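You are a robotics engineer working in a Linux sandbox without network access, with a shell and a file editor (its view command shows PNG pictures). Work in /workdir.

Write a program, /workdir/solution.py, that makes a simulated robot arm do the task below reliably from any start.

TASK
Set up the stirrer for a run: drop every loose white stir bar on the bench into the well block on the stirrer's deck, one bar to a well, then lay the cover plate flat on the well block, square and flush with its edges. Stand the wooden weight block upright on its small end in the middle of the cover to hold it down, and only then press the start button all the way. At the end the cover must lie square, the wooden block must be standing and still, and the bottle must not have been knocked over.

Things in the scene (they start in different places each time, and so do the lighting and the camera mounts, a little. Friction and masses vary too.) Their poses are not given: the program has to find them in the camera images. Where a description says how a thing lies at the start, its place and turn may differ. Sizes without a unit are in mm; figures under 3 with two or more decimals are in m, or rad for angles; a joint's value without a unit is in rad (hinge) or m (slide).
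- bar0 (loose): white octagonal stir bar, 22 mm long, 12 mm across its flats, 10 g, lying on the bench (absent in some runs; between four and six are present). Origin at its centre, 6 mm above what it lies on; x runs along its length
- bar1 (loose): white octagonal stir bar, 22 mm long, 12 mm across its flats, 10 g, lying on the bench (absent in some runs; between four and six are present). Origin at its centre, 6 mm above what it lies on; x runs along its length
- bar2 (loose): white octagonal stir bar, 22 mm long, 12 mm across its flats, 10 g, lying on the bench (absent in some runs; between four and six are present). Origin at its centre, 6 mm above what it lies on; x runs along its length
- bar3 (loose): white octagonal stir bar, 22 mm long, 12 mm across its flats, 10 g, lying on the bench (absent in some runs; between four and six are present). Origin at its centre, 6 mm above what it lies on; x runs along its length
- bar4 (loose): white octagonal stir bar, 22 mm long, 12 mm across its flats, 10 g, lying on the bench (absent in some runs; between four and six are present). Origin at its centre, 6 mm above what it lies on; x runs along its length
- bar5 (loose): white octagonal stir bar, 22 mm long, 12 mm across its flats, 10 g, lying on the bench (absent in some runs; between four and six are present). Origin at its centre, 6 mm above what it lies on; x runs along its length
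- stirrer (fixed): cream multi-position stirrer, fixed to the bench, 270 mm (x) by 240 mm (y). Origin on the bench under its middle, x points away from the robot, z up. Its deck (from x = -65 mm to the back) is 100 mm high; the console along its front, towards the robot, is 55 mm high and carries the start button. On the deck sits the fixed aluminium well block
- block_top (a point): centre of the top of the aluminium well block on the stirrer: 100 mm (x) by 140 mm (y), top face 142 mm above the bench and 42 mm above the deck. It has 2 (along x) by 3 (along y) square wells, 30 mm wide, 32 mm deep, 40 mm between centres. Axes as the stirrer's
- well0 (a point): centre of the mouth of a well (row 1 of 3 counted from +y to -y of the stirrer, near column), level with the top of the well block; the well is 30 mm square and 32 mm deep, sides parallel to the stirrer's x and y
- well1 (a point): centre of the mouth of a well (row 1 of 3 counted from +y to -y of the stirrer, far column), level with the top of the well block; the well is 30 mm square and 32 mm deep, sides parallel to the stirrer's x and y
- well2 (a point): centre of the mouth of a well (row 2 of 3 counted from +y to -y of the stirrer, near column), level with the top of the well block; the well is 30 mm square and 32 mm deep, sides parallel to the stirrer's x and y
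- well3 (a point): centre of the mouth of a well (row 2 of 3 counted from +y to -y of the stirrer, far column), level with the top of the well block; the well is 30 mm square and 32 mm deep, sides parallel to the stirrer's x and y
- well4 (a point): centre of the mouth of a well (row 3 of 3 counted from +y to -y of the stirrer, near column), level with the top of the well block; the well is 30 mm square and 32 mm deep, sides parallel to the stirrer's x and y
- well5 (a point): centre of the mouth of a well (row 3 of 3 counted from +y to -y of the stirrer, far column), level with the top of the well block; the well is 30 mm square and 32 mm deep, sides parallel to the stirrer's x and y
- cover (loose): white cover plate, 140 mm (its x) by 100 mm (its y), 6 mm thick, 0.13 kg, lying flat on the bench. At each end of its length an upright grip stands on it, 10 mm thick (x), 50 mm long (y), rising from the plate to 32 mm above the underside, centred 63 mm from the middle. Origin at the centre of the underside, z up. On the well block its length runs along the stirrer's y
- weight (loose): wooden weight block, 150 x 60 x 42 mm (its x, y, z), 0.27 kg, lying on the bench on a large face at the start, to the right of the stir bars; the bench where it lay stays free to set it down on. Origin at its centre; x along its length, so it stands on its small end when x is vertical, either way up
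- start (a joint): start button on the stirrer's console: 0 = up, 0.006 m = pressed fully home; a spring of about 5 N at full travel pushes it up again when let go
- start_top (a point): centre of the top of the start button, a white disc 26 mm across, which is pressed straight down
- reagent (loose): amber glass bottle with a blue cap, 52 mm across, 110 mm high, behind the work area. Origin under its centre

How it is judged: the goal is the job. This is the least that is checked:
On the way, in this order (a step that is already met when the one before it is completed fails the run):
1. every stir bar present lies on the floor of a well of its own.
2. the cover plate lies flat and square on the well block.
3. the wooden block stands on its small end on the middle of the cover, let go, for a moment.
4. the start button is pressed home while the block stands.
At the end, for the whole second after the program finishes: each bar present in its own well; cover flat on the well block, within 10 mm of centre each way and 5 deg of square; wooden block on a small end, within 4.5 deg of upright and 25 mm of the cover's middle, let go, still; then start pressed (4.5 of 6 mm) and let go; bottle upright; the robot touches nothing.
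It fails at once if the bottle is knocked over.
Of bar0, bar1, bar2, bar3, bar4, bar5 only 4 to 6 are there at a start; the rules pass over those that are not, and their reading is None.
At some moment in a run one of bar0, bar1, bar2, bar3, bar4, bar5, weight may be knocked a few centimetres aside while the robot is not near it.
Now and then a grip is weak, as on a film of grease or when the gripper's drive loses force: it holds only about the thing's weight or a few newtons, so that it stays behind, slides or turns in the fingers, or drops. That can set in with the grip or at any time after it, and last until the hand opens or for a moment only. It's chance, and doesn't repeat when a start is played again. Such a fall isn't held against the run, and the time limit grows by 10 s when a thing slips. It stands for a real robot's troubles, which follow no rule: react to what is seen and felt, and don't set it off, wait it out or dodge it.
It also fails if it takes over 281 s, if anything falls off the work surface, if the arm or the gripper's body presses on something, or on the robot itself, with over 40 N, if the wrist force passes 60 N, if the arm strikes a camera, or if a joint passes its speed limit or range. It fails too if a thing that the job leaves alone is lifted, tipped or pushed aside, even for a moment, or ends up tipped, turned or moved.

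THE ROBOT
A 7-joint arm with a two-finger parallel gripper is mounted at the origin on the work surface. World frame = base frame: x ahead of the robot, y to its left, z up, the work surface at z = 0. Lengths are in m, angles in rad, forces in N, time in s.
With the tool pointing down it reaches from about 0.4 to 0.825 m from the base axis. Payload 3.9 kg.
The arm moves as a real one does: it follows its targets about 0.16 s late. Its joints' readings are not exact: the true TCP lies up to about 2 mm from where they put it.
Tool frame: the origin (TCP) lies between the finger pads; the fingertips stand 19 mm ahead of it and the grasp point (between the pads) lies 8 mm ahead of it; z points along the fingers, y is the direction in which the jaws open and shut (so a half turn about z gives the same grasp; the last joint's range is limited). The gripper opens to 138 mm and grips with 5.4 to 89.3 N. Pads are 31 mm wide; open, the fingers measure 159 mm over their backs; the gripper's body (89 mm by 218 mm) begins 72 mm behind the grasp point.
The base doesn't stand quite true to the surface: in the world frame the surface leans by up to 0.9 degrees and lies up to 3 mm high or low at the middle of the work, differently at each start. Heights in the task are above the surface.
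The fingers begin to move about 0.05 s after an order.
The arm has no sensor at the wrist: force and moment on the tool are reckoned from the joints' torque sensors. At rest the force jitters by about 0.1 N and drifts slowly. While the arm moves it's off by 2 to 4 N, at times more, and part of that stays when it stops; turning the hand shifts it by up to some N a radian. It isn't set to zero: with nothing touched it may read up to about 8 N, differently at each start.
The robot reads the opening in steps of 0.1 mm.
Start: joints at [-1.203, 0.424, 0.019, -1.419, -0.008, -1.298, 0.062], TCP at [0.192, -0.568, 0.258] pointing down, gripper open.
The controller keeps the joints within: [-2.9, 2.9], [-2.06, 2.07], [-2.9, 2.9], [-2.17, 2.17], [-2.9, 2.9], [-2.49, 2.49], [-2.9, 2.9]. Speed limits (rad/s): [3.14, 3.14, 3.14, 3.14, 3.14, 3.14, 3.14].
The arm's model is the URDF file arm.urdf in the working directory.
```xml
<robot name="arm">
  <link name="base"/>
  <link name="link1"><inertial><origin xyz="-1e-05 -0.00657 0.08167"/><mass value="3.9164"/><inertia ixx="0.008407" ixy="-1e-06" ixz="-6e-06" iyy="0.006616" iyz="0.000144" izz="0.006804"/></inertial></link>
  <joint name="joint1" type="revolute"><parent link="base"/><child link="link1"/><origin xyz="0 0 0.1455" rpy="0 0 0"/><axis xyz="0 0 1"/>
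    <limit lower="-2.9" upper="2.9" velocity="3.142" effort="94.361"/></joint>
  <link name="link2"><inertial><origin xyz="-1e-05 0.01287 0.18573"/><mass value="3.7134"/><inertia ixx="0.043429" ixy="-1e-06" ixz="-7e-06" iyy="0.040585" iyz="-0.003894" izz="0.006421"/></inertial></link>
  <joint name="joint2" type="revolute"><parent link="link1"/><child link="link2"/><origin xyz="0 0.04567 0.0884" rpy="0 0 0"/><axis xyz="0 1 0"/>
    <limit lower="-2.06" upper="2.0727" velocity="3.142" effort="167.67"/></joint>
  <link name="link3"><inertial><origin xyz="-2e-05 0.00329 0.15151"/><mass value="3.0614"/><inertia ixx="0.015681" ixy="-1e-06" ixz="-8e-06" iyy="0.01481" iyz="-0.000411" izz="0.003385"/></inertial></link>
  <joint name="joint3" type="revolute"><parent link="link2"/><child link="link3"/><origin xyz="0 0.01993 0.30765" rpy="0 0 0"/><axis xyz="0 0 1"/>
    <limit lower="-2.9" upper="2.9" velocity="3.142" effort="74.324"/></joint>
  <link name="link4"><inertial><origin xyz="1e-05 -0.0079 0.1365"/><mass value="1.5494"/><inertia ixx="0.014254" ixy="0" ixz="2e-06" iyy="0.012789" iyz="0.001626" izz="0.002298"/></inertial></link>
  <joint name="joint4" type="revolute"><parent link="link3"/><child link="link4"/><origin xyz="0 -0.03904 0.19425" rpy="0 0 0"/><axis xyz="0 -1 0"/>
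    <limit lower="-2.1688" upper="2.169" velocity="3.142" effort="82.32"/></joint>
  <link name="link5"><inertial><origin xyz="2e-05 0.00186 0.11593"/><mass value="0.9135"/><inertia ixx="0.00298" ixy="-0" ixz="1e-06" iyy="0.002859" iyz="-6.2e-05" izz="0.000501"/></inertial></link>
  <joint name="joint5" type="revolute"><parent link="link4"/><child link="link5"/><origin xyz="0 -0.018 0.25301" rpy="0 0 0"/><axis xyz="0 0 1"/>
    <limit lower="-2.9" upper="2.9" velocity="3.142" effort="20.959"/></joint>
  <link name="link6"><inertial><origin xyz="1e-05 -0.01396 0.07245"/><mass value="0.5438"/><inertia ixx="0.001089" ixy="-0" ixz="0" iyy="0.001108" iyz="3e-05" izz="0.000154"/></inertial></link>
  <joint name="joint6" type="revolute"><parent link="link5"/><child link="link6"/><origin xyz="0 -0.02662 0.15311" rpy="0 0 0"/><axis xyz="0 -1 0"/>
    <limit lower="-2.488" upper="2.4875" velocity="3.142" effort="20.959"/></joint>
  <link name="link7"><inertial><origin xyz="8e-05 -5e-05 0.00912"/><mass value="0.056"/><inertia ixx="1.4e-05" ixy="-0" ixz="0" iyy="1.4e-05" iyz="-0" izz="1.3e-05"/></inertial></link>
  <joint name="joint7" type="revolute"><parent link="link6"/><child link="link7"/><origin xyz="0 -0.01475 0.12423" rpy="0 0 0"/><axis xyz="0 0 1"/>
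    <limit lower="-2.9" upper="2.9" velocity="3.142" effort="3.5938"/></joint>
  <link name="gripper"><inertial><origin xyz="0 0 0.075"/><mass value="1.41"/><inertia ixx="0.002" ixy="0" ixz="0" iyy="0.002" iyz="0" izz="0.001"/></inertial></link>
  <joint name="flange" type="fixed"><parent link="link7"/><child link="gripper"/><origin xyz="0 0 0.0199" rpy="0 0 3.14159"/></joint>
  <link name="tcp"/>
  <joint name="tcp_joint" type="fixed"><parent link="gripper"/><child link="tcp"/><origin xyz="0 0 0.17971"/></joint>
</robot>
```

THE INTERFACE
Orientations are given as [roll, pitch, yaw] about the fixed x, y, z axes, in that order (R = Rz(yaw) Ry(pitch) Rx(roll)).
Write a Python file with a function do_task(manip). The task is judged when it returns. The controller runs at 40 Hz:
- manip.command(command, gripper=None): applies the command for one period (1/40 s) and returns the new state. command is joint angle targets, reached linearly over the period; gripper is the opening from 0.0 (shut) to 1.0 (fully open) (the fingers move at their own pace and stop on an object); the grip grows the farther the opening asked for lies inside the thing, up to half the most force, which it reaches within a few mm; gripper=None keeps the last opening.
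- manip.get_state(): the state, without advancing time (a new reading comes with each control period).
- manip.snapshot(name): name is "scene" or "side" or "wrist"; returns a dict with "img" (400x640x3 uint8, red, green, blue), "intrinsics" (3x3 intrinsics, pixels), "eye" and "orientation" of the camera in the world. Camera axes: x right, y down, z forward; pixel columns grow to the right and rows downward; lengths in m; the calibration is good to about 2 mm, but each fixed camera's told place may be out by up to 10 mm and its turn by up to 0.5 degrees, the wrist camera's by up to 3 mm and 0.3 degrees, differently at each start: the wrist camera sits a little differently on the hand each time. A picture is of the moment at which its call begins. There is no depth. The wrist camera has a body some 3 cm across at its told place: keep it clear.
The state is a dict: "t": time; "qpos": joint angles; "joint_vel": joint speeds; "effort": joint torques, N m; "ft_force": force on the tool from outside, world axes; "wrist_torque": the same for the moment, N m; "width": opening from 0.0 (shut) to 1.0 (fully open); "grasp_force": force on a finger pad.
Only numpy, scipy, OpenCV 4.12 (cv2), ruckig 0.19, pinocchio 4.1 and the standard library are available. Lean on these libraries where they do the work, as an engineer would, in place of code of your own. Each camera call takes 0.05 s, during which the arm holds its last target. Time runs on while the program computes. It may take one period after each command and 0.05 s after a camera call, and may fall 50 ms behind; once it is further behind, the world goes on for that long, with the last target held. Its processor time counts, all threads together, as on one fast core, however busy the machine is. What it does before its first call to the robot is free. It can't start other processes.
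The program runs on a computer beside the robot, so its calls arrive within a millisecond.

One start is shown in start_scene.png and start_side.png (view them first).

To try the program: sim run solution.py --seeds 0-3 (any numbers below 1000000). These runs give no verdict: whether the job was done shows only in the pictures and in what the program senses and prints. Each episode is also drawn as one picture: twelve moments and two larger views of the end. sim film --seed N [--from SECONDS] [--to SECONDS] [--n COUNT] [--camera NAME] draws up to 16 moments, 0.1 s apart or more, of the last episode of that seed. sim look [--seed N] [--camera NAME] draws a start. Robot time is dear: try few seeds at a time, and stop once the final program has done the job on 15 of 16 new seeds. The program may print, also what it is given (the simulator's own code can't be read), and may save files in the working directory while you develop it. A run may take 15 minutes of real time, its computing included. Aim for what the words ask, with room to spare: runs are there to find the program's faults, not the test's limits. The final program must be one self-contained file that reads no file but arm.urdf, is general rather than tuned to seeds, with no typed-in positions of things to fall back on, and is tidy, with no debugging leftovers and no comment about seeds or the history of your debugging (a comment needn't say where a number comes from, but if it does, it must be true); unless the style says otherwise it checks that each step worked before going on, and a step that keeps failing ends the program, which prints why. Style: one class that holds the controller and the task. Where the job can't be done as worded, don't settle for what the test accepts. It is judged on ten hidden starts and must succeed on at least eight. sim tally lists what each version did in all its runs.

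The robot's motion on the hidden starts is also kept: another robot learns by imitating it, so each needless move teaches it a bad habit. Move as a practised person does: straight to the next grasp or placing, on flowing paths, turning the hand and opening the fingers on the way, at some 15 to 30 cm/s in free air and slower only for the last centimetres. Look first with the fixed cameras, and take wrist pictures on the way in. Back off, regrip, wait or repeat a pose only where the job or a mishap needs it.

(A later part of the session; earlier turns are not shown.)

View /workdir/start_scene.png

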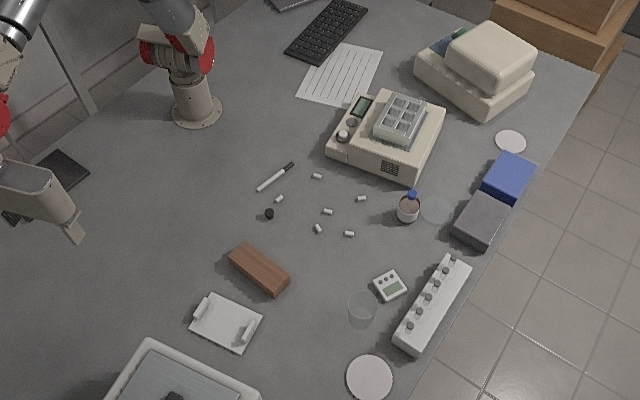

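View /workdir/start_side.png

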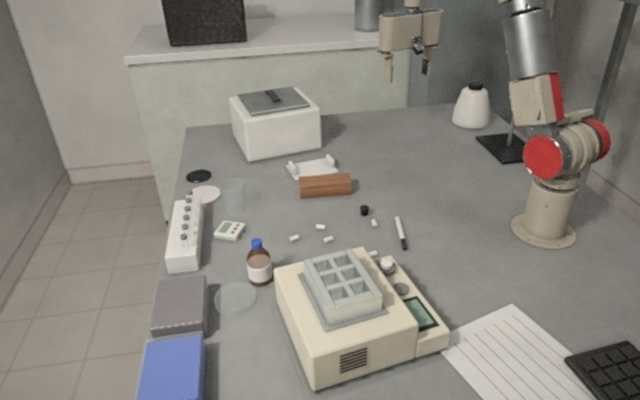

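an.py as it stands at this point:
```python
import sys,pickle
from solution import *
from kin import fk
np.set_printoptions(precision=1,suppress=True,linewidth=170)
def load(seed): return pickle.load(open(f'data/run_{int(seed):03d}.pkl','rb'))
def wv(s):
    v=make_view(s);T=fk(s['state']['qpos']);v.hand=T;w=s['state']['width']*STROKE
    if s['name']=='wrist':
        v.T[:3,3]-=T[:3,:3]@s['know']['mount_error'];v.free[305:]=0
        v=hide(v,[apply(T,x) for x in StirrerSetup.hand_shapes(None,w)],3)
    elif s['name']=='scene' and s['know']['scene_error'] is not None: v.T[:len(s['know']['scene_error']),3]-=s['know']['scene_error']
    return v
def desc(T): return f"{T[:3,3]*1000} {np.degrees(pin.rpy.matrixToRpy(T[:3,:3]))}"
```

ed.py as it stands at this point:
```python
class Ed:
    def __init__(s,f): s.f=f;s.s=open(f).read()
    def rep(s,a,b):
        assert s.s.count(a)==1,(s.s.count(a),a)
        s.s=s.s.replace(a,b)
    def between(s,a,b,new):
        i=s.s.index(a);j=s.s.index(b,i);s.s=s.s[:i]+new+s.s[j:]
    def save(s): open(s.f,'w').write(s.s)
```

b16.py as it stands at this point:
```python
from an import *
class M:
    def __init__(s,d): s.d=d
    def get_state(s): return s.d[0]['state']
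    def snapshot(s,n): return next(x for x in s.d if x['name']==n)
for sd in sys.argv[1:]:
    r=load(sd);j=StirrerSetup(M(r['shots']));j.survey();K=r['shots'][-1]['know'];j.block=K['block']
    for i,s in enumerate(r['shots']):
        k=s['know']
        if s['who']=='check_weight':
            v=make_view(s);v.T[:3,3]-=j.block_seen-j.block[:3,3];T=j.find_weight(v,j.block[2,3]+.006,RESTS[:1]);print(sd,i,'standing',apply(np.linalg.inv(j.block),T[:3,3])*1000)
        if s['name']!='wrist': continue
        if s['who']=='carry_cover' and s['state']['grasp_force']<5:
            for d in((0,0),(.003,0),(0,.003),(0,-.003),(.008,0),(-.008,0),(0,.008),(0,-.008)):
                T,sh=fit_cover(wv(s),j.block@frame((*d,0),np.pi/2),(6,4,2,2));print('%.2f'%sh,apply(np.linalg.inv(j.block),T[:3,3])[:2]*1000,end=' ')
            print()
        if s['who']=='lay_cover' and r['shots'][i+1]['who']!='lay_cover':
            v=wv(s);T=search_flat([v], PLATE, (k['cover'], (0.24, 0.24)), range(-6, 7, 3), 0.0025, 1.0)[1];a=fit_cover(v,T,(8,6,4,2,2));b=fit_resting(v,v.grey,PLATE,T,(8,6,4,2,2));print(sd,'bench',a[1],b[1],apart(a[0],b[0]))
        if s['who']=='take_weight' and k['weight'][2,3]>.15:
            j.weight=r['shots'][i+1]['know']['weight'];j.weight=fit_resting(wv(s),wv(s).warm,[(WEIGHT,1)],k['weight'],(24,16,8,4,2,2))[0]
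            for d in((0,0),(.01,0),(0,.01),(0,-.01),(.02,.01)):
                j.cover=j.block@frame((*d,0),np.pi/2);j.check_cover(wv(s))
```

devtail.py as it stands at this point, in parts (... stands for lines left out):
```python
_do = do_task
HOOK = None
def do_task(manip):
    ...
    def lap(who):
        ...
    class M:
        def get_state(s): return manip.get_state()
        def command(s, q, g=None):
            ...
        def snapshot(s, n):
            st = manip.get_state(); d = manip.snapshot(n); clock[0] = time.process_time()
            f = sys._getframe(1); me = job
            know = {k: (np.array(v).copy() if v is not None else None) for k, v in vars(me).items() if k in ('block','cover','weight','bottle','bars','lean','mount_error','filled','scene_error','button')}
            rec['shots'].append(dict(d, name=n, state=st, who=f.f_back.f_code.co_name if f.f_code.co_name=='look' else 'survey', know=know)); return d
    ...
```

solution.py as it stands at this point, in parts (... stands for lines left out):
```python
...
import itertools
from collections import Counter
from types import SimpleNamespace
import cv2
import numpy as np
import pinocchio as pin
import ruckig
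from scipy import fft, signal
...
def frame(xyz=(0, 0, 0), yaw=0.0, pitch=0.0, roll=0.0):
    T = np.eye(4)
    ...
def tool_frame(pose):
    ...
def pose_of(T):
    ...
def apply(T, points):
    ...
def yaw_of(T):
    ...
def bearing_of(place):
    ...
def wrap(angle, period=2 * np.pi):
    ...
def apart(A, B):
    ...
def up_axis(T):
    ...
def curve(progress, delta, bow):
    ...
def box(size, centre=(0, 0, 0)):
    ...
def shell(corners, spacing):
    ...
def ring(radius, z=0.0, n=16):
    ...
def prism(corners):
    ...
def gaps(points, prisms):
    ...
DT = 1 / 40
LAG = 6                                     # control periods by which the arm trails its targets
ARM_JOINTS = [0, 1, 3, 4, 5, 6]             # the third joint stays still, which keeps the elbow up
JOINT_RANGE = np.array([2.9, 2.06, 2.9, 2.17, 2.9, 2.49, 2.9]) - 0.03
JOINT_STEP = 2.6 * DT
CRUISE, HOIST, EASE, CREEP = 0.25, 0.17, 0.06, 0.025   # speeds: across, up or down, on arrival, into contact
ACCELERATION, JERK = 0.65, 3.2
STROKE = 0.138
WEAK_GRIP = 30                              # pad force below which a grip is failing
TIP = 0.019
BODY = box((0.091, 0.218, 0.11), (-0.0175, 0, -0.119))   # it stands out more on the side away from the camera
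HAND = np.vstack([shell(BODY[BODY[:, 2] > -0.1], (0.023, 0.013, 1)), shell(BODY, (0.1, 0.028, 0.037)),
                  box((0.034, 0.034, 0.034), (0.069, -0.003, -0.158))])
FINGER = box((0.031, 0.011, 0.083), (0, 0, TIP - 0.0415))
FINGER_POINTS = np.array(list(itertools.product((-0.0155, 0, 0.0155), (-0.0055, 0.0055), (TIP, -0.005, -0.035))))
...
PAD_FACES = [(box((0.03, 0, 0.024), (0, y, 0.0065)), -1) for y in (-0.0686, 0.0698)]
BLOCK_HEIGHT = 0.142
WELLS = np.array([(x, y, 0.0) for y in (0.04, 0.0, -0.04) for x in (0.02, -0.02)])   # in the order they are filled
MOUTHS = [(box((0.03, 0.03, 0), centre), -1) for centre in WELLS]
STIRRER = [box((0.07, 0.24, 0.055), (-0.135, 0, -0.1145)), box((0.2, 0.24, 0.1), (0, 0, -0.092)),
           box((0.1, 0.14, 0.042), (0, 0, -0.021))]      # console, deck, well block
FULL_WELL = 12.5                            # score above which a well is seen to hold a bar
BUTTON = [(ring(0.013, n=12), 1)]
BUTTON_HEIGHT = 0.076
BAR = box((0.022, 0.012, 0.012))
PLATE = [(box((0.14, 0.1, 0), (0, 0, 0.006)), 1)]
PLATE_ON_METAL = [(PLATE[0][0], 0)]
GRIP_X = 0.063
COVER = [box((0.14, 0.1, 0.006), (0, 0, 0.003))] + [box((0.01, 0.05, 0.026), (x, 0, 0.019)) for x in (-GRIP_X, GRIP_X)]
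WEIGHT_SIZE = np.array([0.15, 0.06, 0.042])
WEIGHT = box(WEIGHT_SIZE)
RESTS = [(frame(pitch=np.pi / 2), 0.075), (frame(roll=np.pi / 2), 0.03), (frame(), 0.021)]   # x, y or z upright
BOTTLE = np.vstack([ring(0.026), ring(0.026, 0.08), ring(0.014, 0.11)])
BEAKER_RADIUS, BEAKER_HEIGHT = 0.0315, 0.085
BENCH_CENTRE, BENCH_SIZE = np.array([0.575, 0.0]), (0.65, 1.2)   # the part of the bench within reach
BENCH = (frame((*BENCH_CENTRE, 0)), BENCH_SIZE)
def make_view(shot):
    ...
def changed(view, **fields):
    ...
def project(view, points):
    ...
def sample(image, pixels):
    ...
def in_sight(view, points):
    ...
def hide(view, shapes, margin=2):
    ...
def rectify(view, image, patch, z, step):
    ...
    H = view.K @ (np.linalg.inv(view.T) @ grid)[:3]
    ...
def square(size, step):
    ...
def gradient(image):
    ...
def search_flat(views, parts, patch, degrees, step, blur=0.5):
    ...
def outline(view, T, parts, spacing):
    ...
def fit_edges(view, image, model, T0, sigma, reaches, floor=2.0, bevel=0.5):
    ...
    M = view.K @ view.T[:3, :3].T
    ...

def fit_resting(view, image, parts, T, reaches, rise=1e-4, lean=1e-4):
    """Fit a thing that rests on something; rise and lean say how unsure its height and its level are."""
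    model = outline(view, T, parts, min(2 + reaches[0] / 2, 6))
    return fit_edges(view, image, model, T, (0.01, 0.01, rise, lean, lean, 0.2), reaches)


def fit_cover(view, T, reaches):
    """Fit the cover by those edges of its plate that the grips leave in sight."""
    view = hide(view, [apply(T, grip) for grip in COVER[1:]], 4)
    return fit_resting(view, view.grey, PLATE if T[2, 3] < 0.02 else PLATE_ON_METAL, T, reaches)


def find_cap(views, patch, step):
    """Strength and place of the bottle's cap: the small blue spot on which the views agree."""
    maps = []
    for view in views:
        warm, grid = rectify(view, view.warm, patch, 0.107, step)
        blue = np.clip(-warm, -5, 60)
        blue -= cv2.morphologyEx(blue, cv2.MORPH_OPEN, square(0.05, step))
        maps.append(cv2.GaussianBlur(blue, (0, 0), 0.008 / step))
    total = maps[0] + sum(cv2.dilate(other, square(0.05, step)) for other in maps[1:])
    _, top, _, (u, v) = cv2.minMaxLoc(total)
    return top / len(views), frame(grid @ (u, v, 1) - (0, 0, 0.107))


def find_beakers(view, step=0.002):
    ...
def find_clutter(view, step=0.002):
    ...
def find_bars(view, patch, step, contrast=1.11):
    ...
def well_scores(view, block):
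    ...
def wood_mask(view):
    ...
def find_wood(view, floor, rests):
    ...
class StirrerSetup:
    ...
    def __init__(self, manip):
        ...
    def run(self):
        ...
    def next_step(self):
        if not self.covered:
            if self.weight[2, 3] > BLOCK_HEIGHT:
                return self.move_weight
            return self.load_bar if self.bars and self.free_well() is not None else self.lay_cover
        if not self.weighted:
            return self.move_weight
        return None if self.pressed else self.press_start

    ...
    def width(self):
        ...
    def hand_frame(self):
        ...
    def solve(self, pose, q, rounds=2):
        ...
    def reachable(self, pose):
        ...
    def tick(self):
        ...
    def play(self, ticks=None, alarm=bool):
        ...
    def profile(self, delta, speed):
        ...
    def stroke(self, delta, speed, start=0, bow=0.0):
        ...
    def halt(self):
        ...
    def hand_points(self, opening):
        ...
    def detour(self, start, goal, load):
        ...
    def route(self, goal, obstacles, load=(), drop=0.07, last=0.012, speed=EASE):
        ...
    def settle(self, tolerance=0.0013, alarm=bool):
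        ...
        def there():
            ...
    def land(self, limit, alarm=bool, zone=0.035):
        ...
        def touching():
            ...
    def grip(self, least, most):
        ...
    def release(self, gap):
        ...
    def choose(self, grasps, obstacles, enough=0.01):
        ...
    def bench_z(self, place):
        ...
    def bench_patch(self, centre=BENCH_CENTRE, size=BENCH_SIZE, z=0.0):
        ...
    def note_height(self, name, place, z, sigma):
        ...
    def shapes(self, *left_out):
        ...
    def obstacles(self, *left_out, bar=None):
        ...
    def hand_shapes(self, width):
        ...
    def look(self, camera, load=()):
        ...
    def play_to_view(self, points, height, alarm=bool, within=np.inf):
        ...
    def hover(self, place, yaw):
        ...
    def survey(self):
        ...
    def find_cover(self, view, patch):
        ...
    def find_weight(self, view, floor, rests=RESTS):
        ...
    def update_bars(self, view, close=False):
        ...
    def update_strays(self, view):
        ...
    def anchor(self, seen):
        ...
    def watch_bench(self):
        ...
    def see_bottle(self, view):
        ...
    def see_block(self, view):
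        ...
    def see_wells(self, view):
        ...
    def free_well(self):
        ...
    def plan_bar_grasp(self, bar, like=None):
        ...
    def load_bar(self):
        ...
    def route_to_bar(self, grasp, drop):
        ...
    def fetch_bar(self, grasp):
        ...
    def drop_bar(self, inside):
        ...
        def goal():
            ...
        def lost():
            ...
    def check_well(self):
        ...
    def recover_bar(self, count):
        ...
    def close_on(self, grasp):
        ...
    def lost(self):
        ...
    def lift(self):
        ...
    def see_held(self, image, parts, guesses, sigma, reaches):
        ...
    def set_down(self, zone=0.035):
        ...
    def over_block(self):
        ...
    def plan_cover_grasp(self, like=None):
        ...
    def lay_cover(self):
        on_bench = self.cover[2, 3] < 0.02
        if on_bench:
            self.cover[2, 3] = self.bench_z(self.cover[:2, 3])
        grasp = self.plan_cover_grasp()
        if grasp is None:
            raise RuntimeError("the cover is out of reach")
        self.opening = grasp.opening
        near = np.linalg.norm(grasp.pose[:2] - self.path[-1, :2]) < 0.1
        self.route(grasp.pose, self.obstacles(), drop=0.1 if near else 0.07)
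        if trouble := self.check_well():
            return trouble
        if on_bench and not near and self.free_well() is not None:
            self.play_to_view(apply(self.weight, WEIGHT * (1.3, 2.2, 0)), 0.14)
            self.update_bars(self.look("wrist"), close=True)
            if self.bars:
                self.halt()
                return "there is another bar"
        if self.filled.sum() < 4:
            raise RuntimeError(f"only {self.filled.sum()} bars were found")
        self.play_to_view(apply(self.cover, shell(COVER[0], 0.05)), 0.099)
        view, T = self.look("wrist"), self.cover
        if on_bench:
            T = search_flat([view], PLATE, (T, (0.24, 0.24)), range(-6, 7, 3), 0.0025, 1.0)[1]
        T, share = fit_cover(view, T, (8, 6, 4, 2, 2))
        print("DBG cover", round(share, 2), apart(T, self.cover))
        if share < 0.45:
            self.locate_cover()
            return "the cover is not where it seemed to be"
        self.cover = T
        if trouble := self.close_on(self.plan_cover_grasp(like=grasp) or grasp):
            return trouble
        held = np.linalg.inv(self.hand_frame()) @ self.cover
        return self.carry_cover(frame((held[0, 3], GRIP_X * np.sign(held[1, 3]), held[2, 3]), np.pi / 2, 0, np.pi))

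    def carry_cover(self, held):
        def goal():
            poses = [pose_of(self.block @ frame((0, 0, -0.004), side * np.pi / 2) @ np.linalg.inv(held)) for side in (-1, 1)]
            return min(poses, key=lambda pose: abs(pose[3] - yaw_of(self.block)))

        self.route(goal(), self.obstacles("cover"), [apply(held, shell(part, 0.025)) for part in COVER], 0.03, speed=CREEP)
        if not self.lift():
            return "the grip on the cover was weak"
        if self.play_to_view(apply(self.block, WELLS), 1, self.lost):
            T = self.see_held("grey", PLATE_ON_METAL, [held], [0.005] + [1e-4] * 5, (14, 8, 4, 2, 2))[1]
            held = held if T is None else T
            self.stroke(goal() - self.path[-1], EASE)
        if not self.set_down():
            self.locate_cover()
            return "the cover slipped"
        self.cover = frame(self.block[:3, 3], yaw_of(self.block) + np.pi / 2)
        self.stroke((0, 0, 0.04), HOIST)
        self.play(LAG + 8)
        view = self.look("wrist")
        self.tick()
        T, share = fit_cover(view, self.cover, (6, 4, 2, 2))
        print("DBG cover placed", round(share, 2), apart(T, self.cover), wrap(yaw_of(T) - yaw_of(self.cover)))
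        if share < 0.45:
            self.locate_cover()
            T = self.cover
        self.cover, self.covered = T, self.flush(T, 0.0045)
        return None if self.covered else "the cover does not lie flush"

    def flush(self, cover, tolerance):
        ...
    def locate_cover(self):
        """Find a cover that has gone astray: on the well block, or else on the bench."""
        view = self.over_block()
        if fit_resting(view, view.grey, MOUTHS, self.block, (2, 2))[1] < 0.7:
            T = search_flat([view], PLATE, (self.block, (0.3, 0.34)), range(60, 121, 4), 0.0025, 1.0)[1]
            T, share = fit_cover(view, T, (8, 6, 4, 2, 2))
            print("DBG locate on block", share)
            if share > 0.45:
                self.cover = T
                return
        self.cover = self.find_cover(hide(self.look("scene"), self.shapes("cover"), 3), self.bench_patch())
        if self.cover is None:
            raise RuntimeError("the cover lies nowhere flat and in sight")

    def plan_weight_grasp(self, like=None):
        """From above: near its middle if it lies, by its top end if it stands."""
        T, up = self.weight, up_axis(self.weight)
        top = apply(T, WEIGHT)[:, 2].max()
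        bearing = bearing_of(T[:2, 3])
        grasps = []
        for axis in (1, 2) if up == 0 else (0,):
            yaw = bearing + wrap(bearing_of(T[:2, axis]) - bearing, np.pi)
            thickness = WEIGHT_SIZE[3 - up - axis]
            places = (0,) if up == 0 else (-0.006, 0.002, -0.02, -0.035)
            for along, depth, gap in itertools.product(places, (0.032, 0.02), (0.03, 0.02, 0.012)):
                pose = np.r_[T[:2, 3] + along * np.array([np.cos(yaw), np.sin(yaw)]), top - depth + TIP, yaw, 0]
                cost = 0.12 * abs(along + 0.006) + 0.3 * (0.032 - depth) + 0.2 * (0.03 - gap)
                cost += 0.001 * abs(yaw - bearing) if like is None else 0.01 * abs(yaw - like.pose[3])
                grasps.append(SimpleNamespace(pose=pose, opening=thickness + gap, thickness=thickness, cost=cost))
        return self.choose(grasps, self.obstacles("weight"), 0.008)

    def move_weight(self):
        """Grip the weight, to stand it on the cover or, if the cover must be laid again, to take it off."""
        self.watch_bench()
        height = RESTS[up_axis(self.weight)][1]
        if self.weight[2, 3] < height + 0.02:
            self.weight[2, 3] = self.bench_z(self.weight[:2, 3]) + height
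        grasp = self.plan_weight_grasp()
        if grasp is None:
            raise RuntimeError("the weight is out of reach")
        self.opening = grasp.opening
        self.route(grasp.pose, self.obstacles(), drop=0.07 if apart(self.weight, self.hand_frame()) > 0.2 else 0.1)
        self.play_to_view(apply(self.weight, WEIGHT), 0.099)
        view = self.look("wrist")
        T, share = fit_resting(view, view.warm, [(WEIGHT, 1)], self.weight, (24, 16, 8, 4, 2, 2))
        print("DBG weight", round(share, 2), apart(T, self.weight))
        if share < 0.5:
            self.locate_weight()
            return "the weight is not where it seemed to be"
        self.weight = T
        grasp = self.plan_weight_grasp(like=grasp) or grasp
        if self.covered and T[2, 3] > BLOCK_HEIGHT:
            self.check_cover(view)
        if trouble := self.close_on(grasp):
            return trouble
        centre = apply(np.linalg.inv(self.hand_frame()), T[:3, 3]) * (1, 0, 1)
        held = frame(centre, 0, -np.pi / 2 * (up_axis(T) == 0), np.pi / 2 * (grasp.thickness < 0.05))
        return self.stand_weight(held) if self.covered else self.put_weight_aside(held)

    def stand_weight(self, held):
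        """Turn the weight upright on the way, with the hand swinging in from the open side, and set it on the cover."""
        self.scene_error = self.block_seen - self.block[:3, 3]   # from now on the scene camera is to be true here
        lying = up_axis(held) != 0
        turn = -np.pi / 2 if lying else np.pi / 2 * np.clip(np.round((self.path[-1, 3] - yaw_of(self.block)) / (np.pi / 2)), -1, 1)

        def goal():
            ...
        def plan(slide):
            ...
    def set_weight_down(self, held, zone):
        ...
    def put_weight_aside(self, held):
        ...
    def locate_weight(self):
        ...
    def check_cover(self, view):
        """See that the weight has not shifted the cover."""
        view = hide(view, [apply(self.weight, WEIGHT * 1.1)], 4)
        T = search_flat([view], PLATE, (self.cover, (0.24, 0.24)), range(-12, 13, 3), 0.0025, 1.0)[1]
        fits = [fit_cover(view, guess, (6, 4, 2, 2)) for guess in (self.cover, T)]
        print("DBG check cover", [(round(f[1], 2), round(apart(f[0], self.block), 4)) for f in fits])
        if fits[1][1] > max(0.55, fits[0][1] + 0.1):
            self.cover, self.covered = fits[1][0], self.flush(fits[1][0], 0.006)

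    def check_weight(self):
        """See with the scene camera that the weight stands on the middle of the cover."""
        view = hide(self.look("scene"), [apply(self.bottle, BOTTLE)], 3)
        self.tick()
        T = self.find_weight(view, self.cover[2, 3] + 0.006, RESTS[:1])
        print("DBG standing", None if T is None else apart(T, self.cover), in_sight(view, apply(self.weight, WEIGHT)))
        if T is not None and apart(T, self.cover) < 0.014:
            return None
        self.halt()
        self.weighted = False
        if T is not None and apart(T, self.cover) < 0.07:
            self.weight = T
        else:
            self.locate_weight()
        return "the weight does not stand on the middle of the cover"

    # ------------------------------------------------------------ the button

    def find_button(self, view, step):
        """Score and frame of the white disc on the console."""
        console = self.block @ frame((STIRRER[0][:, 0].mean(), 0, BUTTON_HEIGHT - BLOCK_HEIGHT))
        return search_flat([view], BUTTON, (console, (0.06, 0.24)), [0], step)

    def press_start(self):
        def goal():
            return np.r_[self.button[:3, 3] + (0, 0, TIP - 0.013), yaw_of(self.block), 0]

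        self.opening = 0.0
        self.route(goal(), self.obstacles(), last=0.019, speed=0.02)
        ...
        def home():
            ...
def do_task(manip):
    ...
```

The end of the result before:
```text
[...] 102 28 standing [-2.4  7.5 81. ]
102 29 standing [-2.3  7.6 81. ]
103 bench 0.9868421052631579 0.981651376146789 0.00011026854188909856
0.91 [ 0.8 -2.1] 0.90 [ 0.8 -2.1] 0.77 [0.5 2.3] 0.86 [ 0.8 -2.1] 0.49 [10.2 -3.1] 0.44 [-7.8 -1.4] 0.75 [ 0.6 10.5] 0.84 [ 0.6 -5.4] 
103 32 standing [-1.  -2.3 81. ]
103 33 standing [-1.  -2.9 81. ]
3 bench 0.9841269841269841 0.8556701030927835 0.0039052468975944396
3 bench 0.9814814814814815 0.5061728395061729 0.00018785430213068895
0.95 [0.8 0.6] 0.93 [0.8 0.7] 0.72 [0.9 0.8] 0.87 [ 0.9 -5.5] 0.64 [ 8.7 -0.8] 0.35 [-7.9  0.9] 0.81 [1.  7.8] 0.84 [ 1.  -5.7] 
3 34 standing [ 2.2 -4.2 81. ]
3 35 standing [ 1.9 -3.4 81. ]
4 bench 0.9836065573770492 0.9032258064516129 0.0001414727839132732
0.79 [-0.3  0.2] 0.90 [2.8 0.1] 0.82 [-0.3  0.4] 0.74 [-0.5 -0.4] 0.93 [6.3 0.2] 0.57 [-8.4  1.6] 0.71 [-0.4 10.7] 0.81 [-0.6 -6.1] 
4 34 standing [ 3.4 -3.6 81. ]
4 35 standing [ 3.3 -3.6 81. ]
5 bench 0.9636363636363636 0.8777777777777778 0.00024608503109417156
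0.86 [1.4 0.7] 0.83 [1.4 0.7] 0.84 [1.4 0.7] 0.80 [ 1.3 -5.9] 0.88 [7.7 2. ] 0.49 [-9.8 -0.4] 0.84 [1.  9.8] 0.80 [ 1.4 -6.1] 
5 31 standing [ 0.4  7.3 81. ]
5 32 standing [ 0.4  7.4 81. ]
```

```bash
cd /workdir && export OPENBLAS_NUM_THREADS=1; cat > b17.py <<'E'
from an import *
ims=[]
for sd in sys.argv[1:]:
    r=load(sd);B=r['shots'][-1]['know']['block']
    for i,s in enumerate(r['shots']):
        if s['name']=='wrist' and (s['who']=='carry_cover' and s['state']['grasp_force']<5 or s['who']=='press_start' or s['who'] in('take_weight','move_weight') and s['know']['weight'][2,3]>.15):
            v=wv(s);im=rectify(v,s['img'][:,:,::-1].copy(),(B@frame(yaw=-np.pi/2),(.2,.16)),.006,.0005)[0][::-1].copy()
            for x in(60,340):
                for y in(60,260): cv2.circle(im,(x,y),2,(0,0,255))
            cv2.putText(im,f'{sd} {i}',(5,15),0,.5,(0,255,255));ims.append(im)
ims+=[ims[0]*0]*(-len(ims)%4)
cv2.imwrite('m.png',np.vstack([np.hstack(ims[i:i+4]) for i in range(0,len(ims),4)]))
E
python b17.py 100 101 102 103 3 4 5
```

View /workdir/m.png

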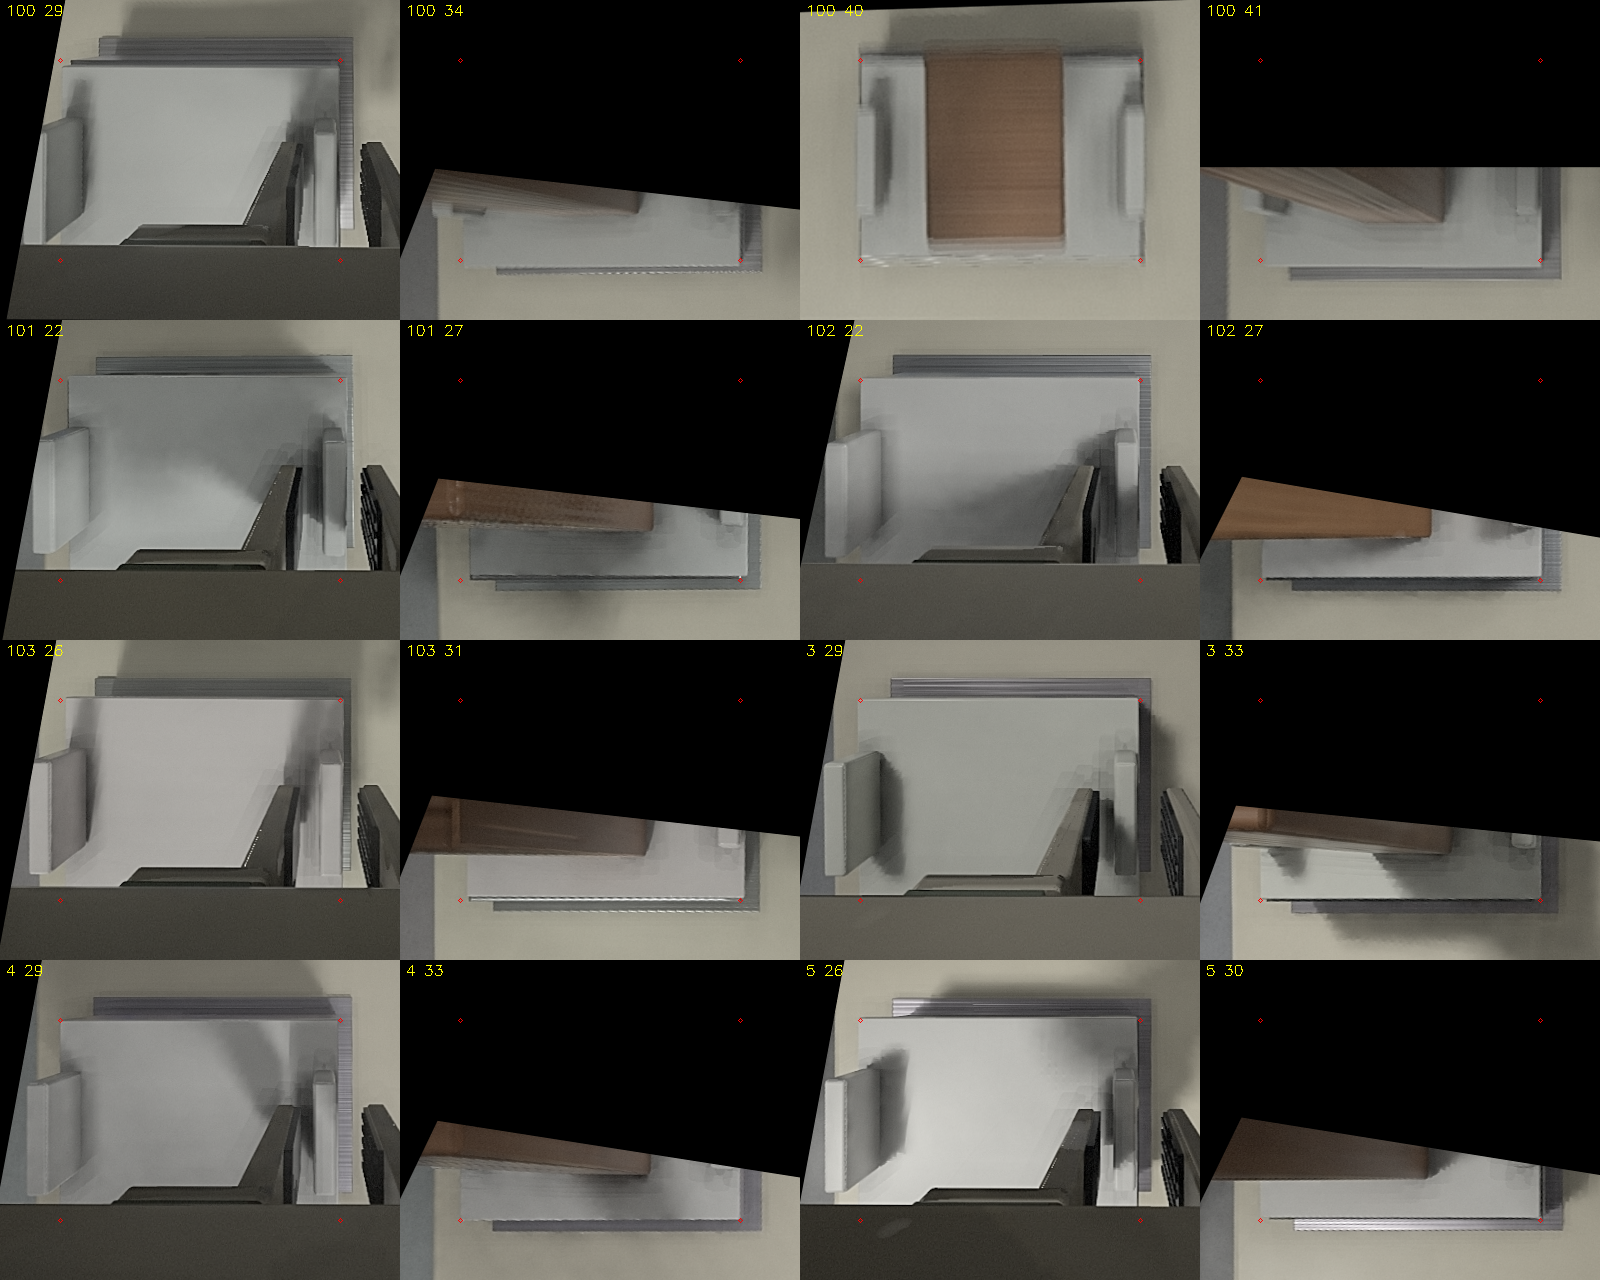

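```bash
cd /workdir && export OPENBLAS_NUM_THREADS=1; cat > b18.py <<'E'
from an import *
def untinted(view): return changed(view, white=view.white*(1-np.clip(cv2.blur(view.warm,(3,3)),0,25)/50))
for sd in sys.argv[1:]:
    r=load(sd);B=r['shots'][-1]['know']['block']
    for i,s in enumerate(r['shots']):
        if s['name']=='wrist' and (s['who']=='carry_cover' and s['state']['grasp_force']<5 or s['who']=='press_start' or s['who'] in('take_weight','move_weight') and s['know']['weight'][2,3]>.15):
            v=untinted(wv(s))
            if s['who']!='carry_cover': v.free[cv2.dilate(wood_mask(v),square(9,1))>0]=0
            sc,T=search_flat([v],PLATE,(B,(.26,.28)),range(78,103,3),.002,1.0)
            T2,sh=fit_resting(hide(v,[apply(T,g) for g in COVER[1:]],4),v.white,PLATE,T,(6,4,2,2))
            print(sd,i,s['who'],'%.2f'%sc,desc(np.linalg.inv(B)@T),'%.2f'%sh,desc(np.linalg.inv(B)@T2))
    C=r['cmd'];w=np.array([c[2]['width'] for c in C])*138;f=np.array([c[2]['grasp_force'] for c in C]);k=np.flatnonzero((f>20)&(w>9)&(w<10.2))
    print('    track',[((fk(C[j][2]['qpos'])[:2,3]-C[k[-1]][3][:2])*1000) for j in range(k[-1]-36,k[-1]+1,6)],'pick',(fk(C[k[0]-6][2]['qpos'])[:2,3]-C[k[0]][3][:2])*1000)
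E
python b18.py 100 101 102 103 3 4 5
```

```text
100 29 carry_cover 0.31 [-3.  3.  0.] [-0. -0. 90.] 0.74 [-3.8  0.3 -0. ] [-0.  -0.  89.7]
100 34 press_start 0.26 [-39.  -1.   0.] [-0. -0. 90.] 0.54 [-39.9  -1.    0. ] [-0. -0. 92.]
100 40 take_weight 0.47 [-1.  1.  0.] [-0. -0. 90.] 0.76 [ 0.9 -0.8  0. ] [-0.  -0.  90.4]
100 41 press_start 0.26 [-5. -1.  0.] [-0. -0. 90.] 0.93 [-3.8 -1.5 -0. ] [-0.  -0.  89.7]
    track [array([-5.7, -1.6]), array([-2.8,  2.3]), array([0.3, 2.4]), array([1.9, 2.7]), array([-0. ,  1.4]), array([-0.3,  0.9]), array([-0. ,  0.8])] pick [-0.4 -0.7]
101 22 carry_cover 0.29 [ 1. -7.  0.] [ 0. -0. 90.] 0.93 [ 2.1 -4.7  0. ] [ 0.  -0.  89.9]
101 27 press_start 0.25 [ 3. -5.  0.] [ 0. -0. 90.] 0.95 [ 1.8 -4.7 -0. ] [ 0.  -0.  89.7]
    track [array([-18.1, -11.3]), array([-6.8, -0. ]), array([-4.1,  3. ]), array([1.4, 2.7]), array([ 2.5, -1.6]), array([ 2.3, -5.3]), array([ 2. , -3.5])] pick [0.6 0.5]
102 22 carry_cover 0.29 [1. 1. 0.] [-0.  0. 90.] 0.79 [ 1.2 -0.2 -0. ] [-0.   0.  90.3]
102 27 press_start 0.28 [ 3. -1.  0.] [-0.  0. 90.] 0.95 [ 1.3 -0.9 -0. ] [-0.   0.  90.2]
    track [array([-1.9, -2.1]), array([-0.5,  0.5]), array([-0.1,  0.9]), array([2.6, 1.7]), array([1.8, 1.1]), array([0.8, 0.6]), array([0.3, 0.3])] pick [0.7 0.5]
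103 26 carry_cover 0.34 [ 1. -1.  0.] [ 0. -0. 90.] 1.00 [ 0.8 -2.1 -0. ] [ 0.  -0.  89.5]
103 31 press_start 0.27 [-37. -39.   0.] [ 0. -0. 90.] 0.85 [-37.7 -41.9  -0. ] [ 0.  -0.  90.1]
    track [array([ -4.6, -10.5]), array([-1. , -1.5]), array([-1.3,  3.6]), array([3.6, 1.8]), array([ 0.3, -2.1]), array([ 1. , -2.3]), array([ 1.6, -1.4])] pick [-0.3 -0.4]
3 29 carry_cover 0.30 [-1.  1.  0.] [ 0.  0. 90.] 0.98 [0.8 0.6 0. ] [ 0.  -0.  90.2]
3 33 press_start 0.29 [-37.   1.   0.] [ 0.  0. 90.] 0.63 [-38.   -0.4   0. ] [ 0.   0.  89.9]
    track [array([ -5.7, -27.2]), array([-2.2, -6.8]), array([0.6, 0.3]), array([3.4, 1.4]), array([1.4, 0.8]), array([0.6, 0.7]), array([0.6, 0.7])] pick [0.6 0.3]
4 29 carry_cover 0.30 [ 1. 21.  0.] [-0. -0. 90.] 0.60 [-0.5 21.3  0. ] [-0.  -0.  90.2]
4 33 press_start 0.25 [-1. -1.  0.] [-0. -0. 90.] 0.98 [-0.2 -0.1 -0. ] [-0.  -0.  90.2]
    track [array([-10. , -30.7]), array([-6.4, -1.3]), array([-1.5,  3.4]), array([2.4, 2.8]), array([2. , 2.2]), array([-0.2,  1.1]), array([-0.,  1.])] pick [0.4 0.3]
5 26 carry_cover 0.33 [ 9. 17.  0.] [-0.  0. 81.] 0.55 [ 8.4 16.5 -0. ] [-0.   0.  83.6]
5 30 press_start 0.24 [-35. -43.   0.] [-0.  0. 90.] 0.63 [-37.4 -42.9   0. ] [-0.   0.  90.9]
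    track [array([-13. , -25.1]), array([-3.9, -5.4]), array([-0.8,  0.1]), array([2.4, 1.2]), array([2. , 1.2]), array([0.6, 1. ]), array([1.4, 1.3])] pick [0.1 0.3]
```

```bash
cd /workdir && python - <<'E'
from ed import Ed
e=Ed('head.py')
e.between("def fit_cover(","def find_cap(",'''def untinted(view):
    """The view with its whiteness dimmed where it is warm, which sets the white cover off from the cream deck."""
    return changed(view, white=view.white * (1 - np.clip(cv2.blur(view.warm, (3, 3)), 0, 25) / 50))


def fit_cover(view, T, reaches=(8, 6, 4, 2, 2)):
    """Fit the cover by those edges of its plate that the grips leave in sight."""
    view = hide(untinted(view), [apply(T, grip) for grip in COVER[1:]], 4)
    return fit_resting(view, view.white, PLATE, T, reaches)


def search_cover(view, near, size, degrees):
    """The cover in a wrist picture that shows most of it, if it lies about as the given frame does."""
    score, T = search_flat([untinted(view)], PLATE, (near, (size, size)), degrees, 0.0025, 1.0)
    T, share = fit_cover(view, T)
    print("DBG search cover", round(score, 2), round(share, 2), apart(T, near))
    return T if score > 0.33 and share > 0.5 else None


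''')
e.rep("PLATE_ON_METAL = [(PLATE[0][0], 0)]\n","")
e.save()
e=Ed('tail.py')
e.between('''        view, T = self.look("wrist"), self.cover''','''        self.cover = T
        if trouble := self.close_on''','''        T = search_cover(self.look("wrist"), self.cover, 0.24, range(-6, 7, 3))
        if T is None:
            self.locate_cover()
            return "the cover is not where it seemed to be"
''')
e.rep('"grey", PLATE_ON_METAL,','"grey", [(PLATE[0][0], 0)],')
e.between("        T, share = fit_cover(view, self.cover, (6, 4, 2, 2))","    def flush",'''        T, share = fit_cover(view, self.cover)
        print("DBG cover placed", round(share, 2), apart(T, self.cover), wrap(yaw_of(T) - yaw_of(self.cover)))
        if share > 0.6 and self.flush(T):
            self.cover = T
        else:
            self.locate_cover()
        self.covered = self.flush(self.cover)
        return None if self.covered else "the cover does not lie flush"

''')
e.between("    def flush","    def plan_weight_grasp",'''    def flush(self, cover):
        local = np.linalg.inv(self.block) @ cover
        return np.abs(local[:3, 3]).max() < 0.0055 and abs(wrap(yaw_of(local) - np.pi / 2, np.pi)) < 0.05

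    def locate_cover(self):
        """Find a cover that has gone astray: on the well block, or else on the bench."""
        view = self.over_block()
        bare = fit_resting(view, view.grey, MOUTHS, self.block, (2, 2))[1] > 0.7
        self.cover = None if bare else search_cover(view, self.block, 0.32, range(58, 123, 4))
        if self.cover is None:
            self.cover = self.find_cover(hide(self.look("scene"), self.shapes(), 3), self.bench_patch())
        if self.cover is None:
            raise RuntimeError("the cover lies nowhere flat and in sight")

''')
e.between("        view = hide(view, [apply(self.weight, WEIGHT * 1.1)], 4)","    def check_weight",'''        T = search_cover(hide(view, [apply(self.weight, WEIGHT * 1.1)], 4), self.cover, 0.26, range(-18, 19, 3))
        if T is not None:
            self.cover, self.covered = T, self.flush(T)

''')
e.rep("""        near = np.linalg.norm(grasp.pose[:2] - self.path[-1, :2]) < 0.1
        self.route(grasp.pose, self.obstacles(), drop=0.1 if near else 0.07)""","""        near = np.linalg.norm(grasp.pose[:2] - self.path[-1, :2]) < 0.15
        if near:
            self.hover(self.cover[:3, 3], grasp.pose[3])
        self.route(grasp.pose, self.obstacles())""")
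e.save()
e=Ed('devtail.py')
e.rep("    clock =","    pool = np.ones((150, 400, 640, 3), np.uint8); pool += 1\n    clock =")
e.rep("rec['shots'].append(dict(d, name=n, state=st,","pool[len(rec['shots'])] = d['img']\n            rec['shots'].append(dict(d, img=pool[len(rec['shots'])], name=n, state=st,")
e.save()
E
cat head.py tail.py > solution.py; export OPENBLAS_NUM_THREADS=1; python - <<'E'
from ed import Ed
e=Ed('b16.py');e.rep(",(6,4,2,2));print",");print")
e.between("            v=wv(s);T=search_flat","        if s['who']=='take_weight'","            search_cover(wv(s),k['cover'],.24,range(-6,7,3))\n");e.rep("print(sd,i,'standing'","(sd,i,'standing'");e.save()
E
python b16.py 100 101 102 103 3 4 5 6
```

```text
DBG search cover 0.56 0.64 0.010383992793522293
0.51 [-2.2 -1.8] 0.56 [ 3.3 -1.6] 0.70 [-3.8  0.4] 0.49 [-2.2 -1.7] 0.77 [10.7  0.3] 0.40 [-8.7 -0.9] 0.35 [-2.7  6.5] 0.49 [-2.4 -7.2] 
DBG search cover 0.37 0.95 0.002161504753765217
DBG search cover 0.37 0.95 0.007890027524486877
DBG search cover 0.37 0.95 0.010630336272032857
DBG search cover 0.37 0.95 0.009815302151916406
DBG search cover 0.37 0.95 0.020692146150327297
DBG search cover 0.58 0.96 0.008896307995989599
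0.87 [ 2.4 -4.2] 0.87 [ 2.4 -4.2] 0.70 [2.3 2. ] 0.98 [ 2.5 -4.1] 0.88 [11.5 -4.4] 0.35 [-8.4 -3.6] 0.82 [2.3 8.7] 0.98 [ 2.5 -4.1] 
DBG search cover 0.57 0.96 0.005842022924631114
0.84 [ 1.2 -0.2] 0.83 [ 1.2 -0.3] 0.70 [ 1.3 -0.2] 0.84 [ 1.3 -0.2] 0.69 [ 7.1 -1.3] 0.39 [-5.9 -0.2] 0.70 [ 1. 12.] 0.77 [ 1.1 -6.4] 
DBG search cover 0.48 0.99 0.011374272991412521
0.95 [ 0.7 -2. ] 1.00 [ 0.8 -2.1] 0.77 [0.6 1.8] 0.93 [ 0.7 -1.9] 0.87 [10.6 -2.4] 0.29 [-6.  -4.2] 0.64 [0.6 6. ] 0.81 [ 0.4 -4.3] 
DBG search cover 0.49 1.0 0.0010276538109335702
DBG search cover 0.42 0.98 0.0020310124775382785
0.95 [0.8 0.7] 0.95 [0.8 0.6] 0.74 [0.9 0.8] 0.98 [0.8 0.6] 0.57 [ 8.8 -0.4] 0.33 [-8.2  2.7] 0.77 [1.  7.9] 0.82 [ 1.  -4.7] 
DBG search cover 0.5 1.0 0.00950414510395891
0.81 [-0.4 -0.4] 0.80 [-0.4 -0.5] 0.64 [-0.4 -0.4] 0.69 [-0.4 -1.8] 0.80 [10.8 -0.3] 0.23 [-7.1  2.8] 0.60 [-0.5 10.3] 0.79 [-0.4 -5.6] 
DBG search cover 0.47 0.96 0.006909308481544866
0.93 [1.4 0.7] 0.90 [1.4 0.7] 0.93 [1.4 0.7] 0.75 [ 1.3 -5. ] 0.74 [8.2 2.8] 0.36 [-9.4  0.8] 0.82 [ 1.2 12.3] 0.82 [ 1.3 -6.8] 
DBG search cover 0.48 0.96 0.009791545518787737
0.88 [-0.8 -1.3] 0.60 [ 0.2 -2. ] 0.80 [-0.7 -1.2] 0.95 [-0.8 -5. ] 0.77 [10.4 -0.6] 0.36 [-8.2 -0.5] 0.95 [-0.9 12. ] 0.86 [-0.7 -5.1]
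```

```bash
cd /workdir && python - <<'E'
from ed import Ed
e=Ed('tail.py')
e.rep("        self.cover = frame(self.block[:3, 3], yaw_of(self.block) + np.pi / 2)\n","        T = self.hand_frame() @ held\n        self.cover = frame((*T[:2, 3], self.block[2, 3]), yaw_of(T))\n")
e.save()
E
cat > run.sh <<'E'
#!/bin/bash
# usage: run.sh seeds [extra.py]
cd /workdir; export OPENBLAS_NUM_THREADS=1
n=dev_${2%.py}
cat head.py tail.py devtail.py $2 > $n.py
sim run $n.py --seeds $1 > $n.log; cat $n.log
python - $n.log <<'P'
import re,os,sys
for s,f in re.findall(r'seed (\d+): [^\n]*\n(?:  [^\n]*\n)*?    (data/r_\d+.pkl)',open(sys.argv[1]).read()): os.rename(f,f'data/run_{int(s):03d}.pkl')
P
E
cat > inj.txt <<'E'

import sys
class Inject:
    """events: (function name, nth call with a grip, condition(job, tcp in block frame), ticks, extra opening)"""
    def __init__(s, events): s.events = list(events); s.left = 0
    def __call__(s, job, g):
        if s.left > 0:
            s.left -= 1; return s.g
        f, names = sys._getframe(), set()
        while f: names.add(f.f_code.co_name); f = f.f_back
        if s.events and s.events[0][0] in names and job.state['grasp_force'] > 30:
            name, cond, ticks, extra = s.events[0]
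            if cond(job, apply(np.linalg.inv(job.block), job.hand_frame()[:3, 3])):
                s.events.pop(0); s.left = ticks - 1; s.g = (job.width + extra) / STROKE
                print('INJECT', name, round(job.state['t'], 1)); return s.g
        return g
E
(cat inj.txt; cat <<'E'
HOOK = Inject([('drop_bar', lambda j, p: p[2] > -0.06, 4, 0.004),
               ('drop_bar', lambda j, p: j.filled.sum() == 1 and p[1] > -0.125, 4, 0.004),
               ('drop_bar', lambda j, p: j.filled.sum() == 2 and p[1] > -0.075, 4, 0.004),
               ('drop_bar', lambda j, p: j.filled.sum() == 3 and p[2] > -0.125, 4, 0.004)])
E
) > ia.py
(cat inj.txt; cat <<'E'
HOOK = Inject([('carry_cover', lambda j, p: True, 12, 0.003),
               ('carry_cover', lambda j, p: p[1] > -0.36, 6, 0.003),
               ('stand_weight', lambda j, p: True, 12, 0.003),
               ('stand_weight', lambda j, p: p[1] > -0.27, 8, 0.003)])
E
) > ib.py
(cat inj.txt; cat <<'E'
HOOK = Inject([('carry_cover', lambda j, p: p[1] > -0.088, 6, 0.003),
               ('stand_weight', lambda j, p: p[1] > -0.2, 2, 0.0005)])
E
) > ic.py
(cat inj.txt; cat <<'E'
HOOK = Inject([('stand_weight', lambda j, p: p[1] > -0.05, 8, 0.003)])
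E
) > id.py
cat head.py tail.py > solution.py
./run.sh 104 ia.py > a.log & ./run.sh 105 ib.py > b.log & ./run.sh 106 ic.py > c.log & ./run.sh 107 id.py > d.log; wait; cat a.log b.log c.log d.log
```

```text
seed 104: ran (64.03 s, 0.88 s of it while the program computed)
  peaks (forces smoothed over 0.04 s; joint_speed as a share of its limit): {'wrist_N': 15.44, 'joint_speed': 0.47}
  printed:
    INJECT drop_bar 11.9
    13.1 s, load_bar: the bar slipped
    22.8 s, load_bar: the bar slipped
    28.2 s, load_bar: the bar missed its well
    28.4 s, load_bar: the bar is not where it seemed to be
    33.3 s, load_bar: the fingers missed the bar
    DBG search cover 0.47 0.91 0.010277232004487144
    DBG held 1 0.69 [-0.0002  0.      0.    ] [-0. -0.  0.]
    DBG cover placed 0.88 0.0017898120398699212 0.001138818026571009
    DBG weight 0.78 0.0030538125659253295
    DBG held 1 1.0 [ 0.0003 -0.      0.004 ] [ 0.   -0.01 -0.  ]
    DBG moved False slid False [[294.  33.]
     [369.  33.]]
    DBG held 1 0.94 [ 0.0002 -0.      0.0037] [ 0.    -0.011  0.   ]
    DBG moved False slid False [[294.  33.]
     [369.  33.]]
    DBG button 0.75 [-0.1325 -0.0755 -0.066 ] 0.0034811147593257347
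    DBG standing 0.005296628451146736 1.0
    DBG press True 0.006168488406402911
    DBG standing 0.005296671408712394 1.0
    Done after 62.4 s.
    plane [-0.0012 -0.0053  0.0041] 3 filled 4 [12.7, 9.5, 10.6, 10.0, 0.0, 0.0]
    weak [(5.2, 11, 29), (15.3, 12, 25), (21.3, 12, 25)] slow [(22.9, 'watch_bench', 88), (27.7, 'watch_bench', 64), (33.4, 'watch_bench', 99)]
    data/r_1799222516376780167.pkl
seed 104 drawn, picture: /workdir/pics/film_44_104.png
1 run
seed 105: ran (83.97 s, 0.77 s of it while the program computed)
  peaks (forces smoothed over 0.04 s; joint_speed as a share of its limit): {'wrist_N': 25.53, 'joint_speed': 0.47}
  printed:
    DBG search cover 0.49 0.78 0.0041690700605219524
    INJECT carry_cover 44.8
    45.2 s, lay_cover: the grip on the cover was weak
    DBG search cover 0.5 0.95 0.0010604868925434374
    INJECT carry_cover 50.2
    52.4 s, lay_cover: the cover slipped
    DBG search cover 0.48 0.98 0.0011368764489097314
    DBG held 1 0.82 [-0.0004 -0.      0.    ] [ 0. -0. -0.]
    DBG cover placed 1.0 0.0009522295283762918 -0.001475860699176934
    DBG weight 0.76 0.00392052590153692
    INJECT stand_weight 62.9
    63.4 s, move_weight: the grip on the weight was weak
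    DBG weight 0.8 0.0004922799535241068
    INJECT stand_weight 66.8
    DBG search cover 0.58 0.77 0.002216924212315837
    70.5 s, move_weight: the weight slipped
    DBG weight 0.74 0.002855386368323431
    DBG held 1 0.98 [-0.0008  0.      0.0041] [ 0.    -0.005 -0.   ]
    DBG moved False slid False [[305.  33.]
     [375.  33.]]
    DBG held 1 0.96 [-0.0009  0.      0.0036] [-0.    -0.013 -0.001]
    DBG moved False slid False [[305.  33.]
     [375.  33.]]
    DBG button 0.73 [-0.1325 -0.0755 -0.066 ] 0.0036482133403205005
    DBG standing 0.0023745340583342925 1.0
    DBG press True 0.006123584615253336
    DBG standing 0.00329991210165988 1.0
    Done after 82.4 s.
    plane [ 0.0016 -0.0057 -0.004 ] 3 filled 6 [26.9, 26.2, 29.8, 27.7, 25.2, 27.8]
    weak [(66.5, 60, 33)] slow [(14.7, 'watch_bench', 76), (20.9, 'watch_bench', 68), (33.7, 'watch_bench', 67)]
    data/r_1799222554340409655.pkl
seed 105 drawn, picture: /workdir/pics/film_45_105.png
1 run
seed 106: ran (65.51 s, 0.68 s of it while the program computed)
  peaks (forces smoothed over 0.04 s; joint_speed as a share of its limit): {'wrist_N': 15.41, 'joint_speed': 0.43}
  printed:
    8.8 s, load_bar: the bar missed its well
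    9.6 s, load_bar: the bar is not where it seemed to be
    DBG search cover 0.42 1.0 0.00640412161932649
    DBG held 1 0.64 [ 0.0002 -0.      0.    ] [-0. -0. -0.]
    INJECT carry_cover 43.2
    DBG search cover 0.47 0.79 0.0036442390374841534
    45.3 s, lay_cover: the cover slipped
    DBG search cover 0.45 0.8 0.000417918828866045
    DBG held 1 0.76 [ 0.0004 -0.0001 -0.0001] [ 0.  0. -0.]
    DBG cover placed 0.95 0.0018369729424508416 -0.0036110872507331138
    DBG weight 0.89 0.005436050090593836
    DBG held 1 0.98 [0.0006 0.0002 0.0032] [-0.    -0.005 -0.001]
    DBG moved False slid False [[296.  28.]
     [372.  28.]]
    INJECT stand_weight 56.8
    DBG held 1 0.98 [0.0033 0.0004 0.0041] [ 0. -0.  0.]
    DBG moved False slid False [[296.  28.]
     [372.  28.]]
    DBG button 0.63 [-0.1325 -0.0745 -0.066 ] 0.0038292922616796963
    DBG standing 0.0021571381660614643 1.0
    DBG press True 0.005965116149087318
    DBG standing 0.002238054703973547 1.0
    Done after 64.0 s.
    plane [0.0004 0.0074 0.0093] 3 filled 5 [14.2, 12.9, 12.1, 14.7, 12.6, 0.0]
    weak [(56.9, 60, 3)] slow [(15.8, 'watch_bench', 67), (35.7, 'watch_bench', 62), (48.8, 'lay_cover', 104), (57.4, 'see_held', 346)]
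    data/r_1799222513489746762.pkl
seed 106 drawn, picture: /workdir/pics/film_43_106.png
1 run
seed 107: ran (56.2 s, 1.0 s of it while the program computed)
  peaks (forces smoothed over 0.04 s; joint_speed as a share of its limit): {'wrist_N': 19.85, 'joint_speed': 0.62}
  printed:
    DBG search cover 0.59 0.93 0.0004067023217890434
    DBG held 1 0.78 [-0.0014  0.      0.    ] [-0. -0.  0.]
    DBG cover placed 0.88 0.0025809823132748547 0.013177486218102441
    DBG weight 0.89 0.0014556787178278986
    DBG held 1 0.85 [-0.0003  0.0001  0.0032] [ 0.    -0.011  0.001]
    DBG moved False slid False [[298.  29.]
     [373.  28.]]
    DBG held 1 1.0 [-0.0001  0.0001  0.0032] [ 0.    -0.008  0.   ]
    DBG moved False slid False [[298.  29.]
     [373.  28.]]
    INJECT stand_weight 41.3
    DBG button 0.76 [-0.1335 -0.0745 -0.066 ] 0.00160569362753074
    DBG standing 0.01464893164835057 1.0
    44.9 s, press_start: the weight does not stand on the middle of the cover
    DBG weight 0.98 0.005640892293696833
    DBG search cover 0.28 0.71 0.03812024929117405
    DBG button 0.76 [-0.1335 -0.0745 -0.066 ] 0.0
    DBG standing 0.002795062364747767 1.0
    DBG press True 0.005842016954000051
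    DBG standing 0.003203947114709597 1.0
    Done after 54.5 s.
    plane [-0.0022 -0.0057 -0.005 ] 4 filled 4 [15.5, 14.0, 13.9, 15.9, 0.0, 0.0]
    weak [] slow [(15.3, 'watch_bench', 280), (41.2, 'see_held', 104)]
    data/r_1799222498329980529.pkl
seed 107 drawn, picture: /workdir/pics/film_42_107.png
1 run
```

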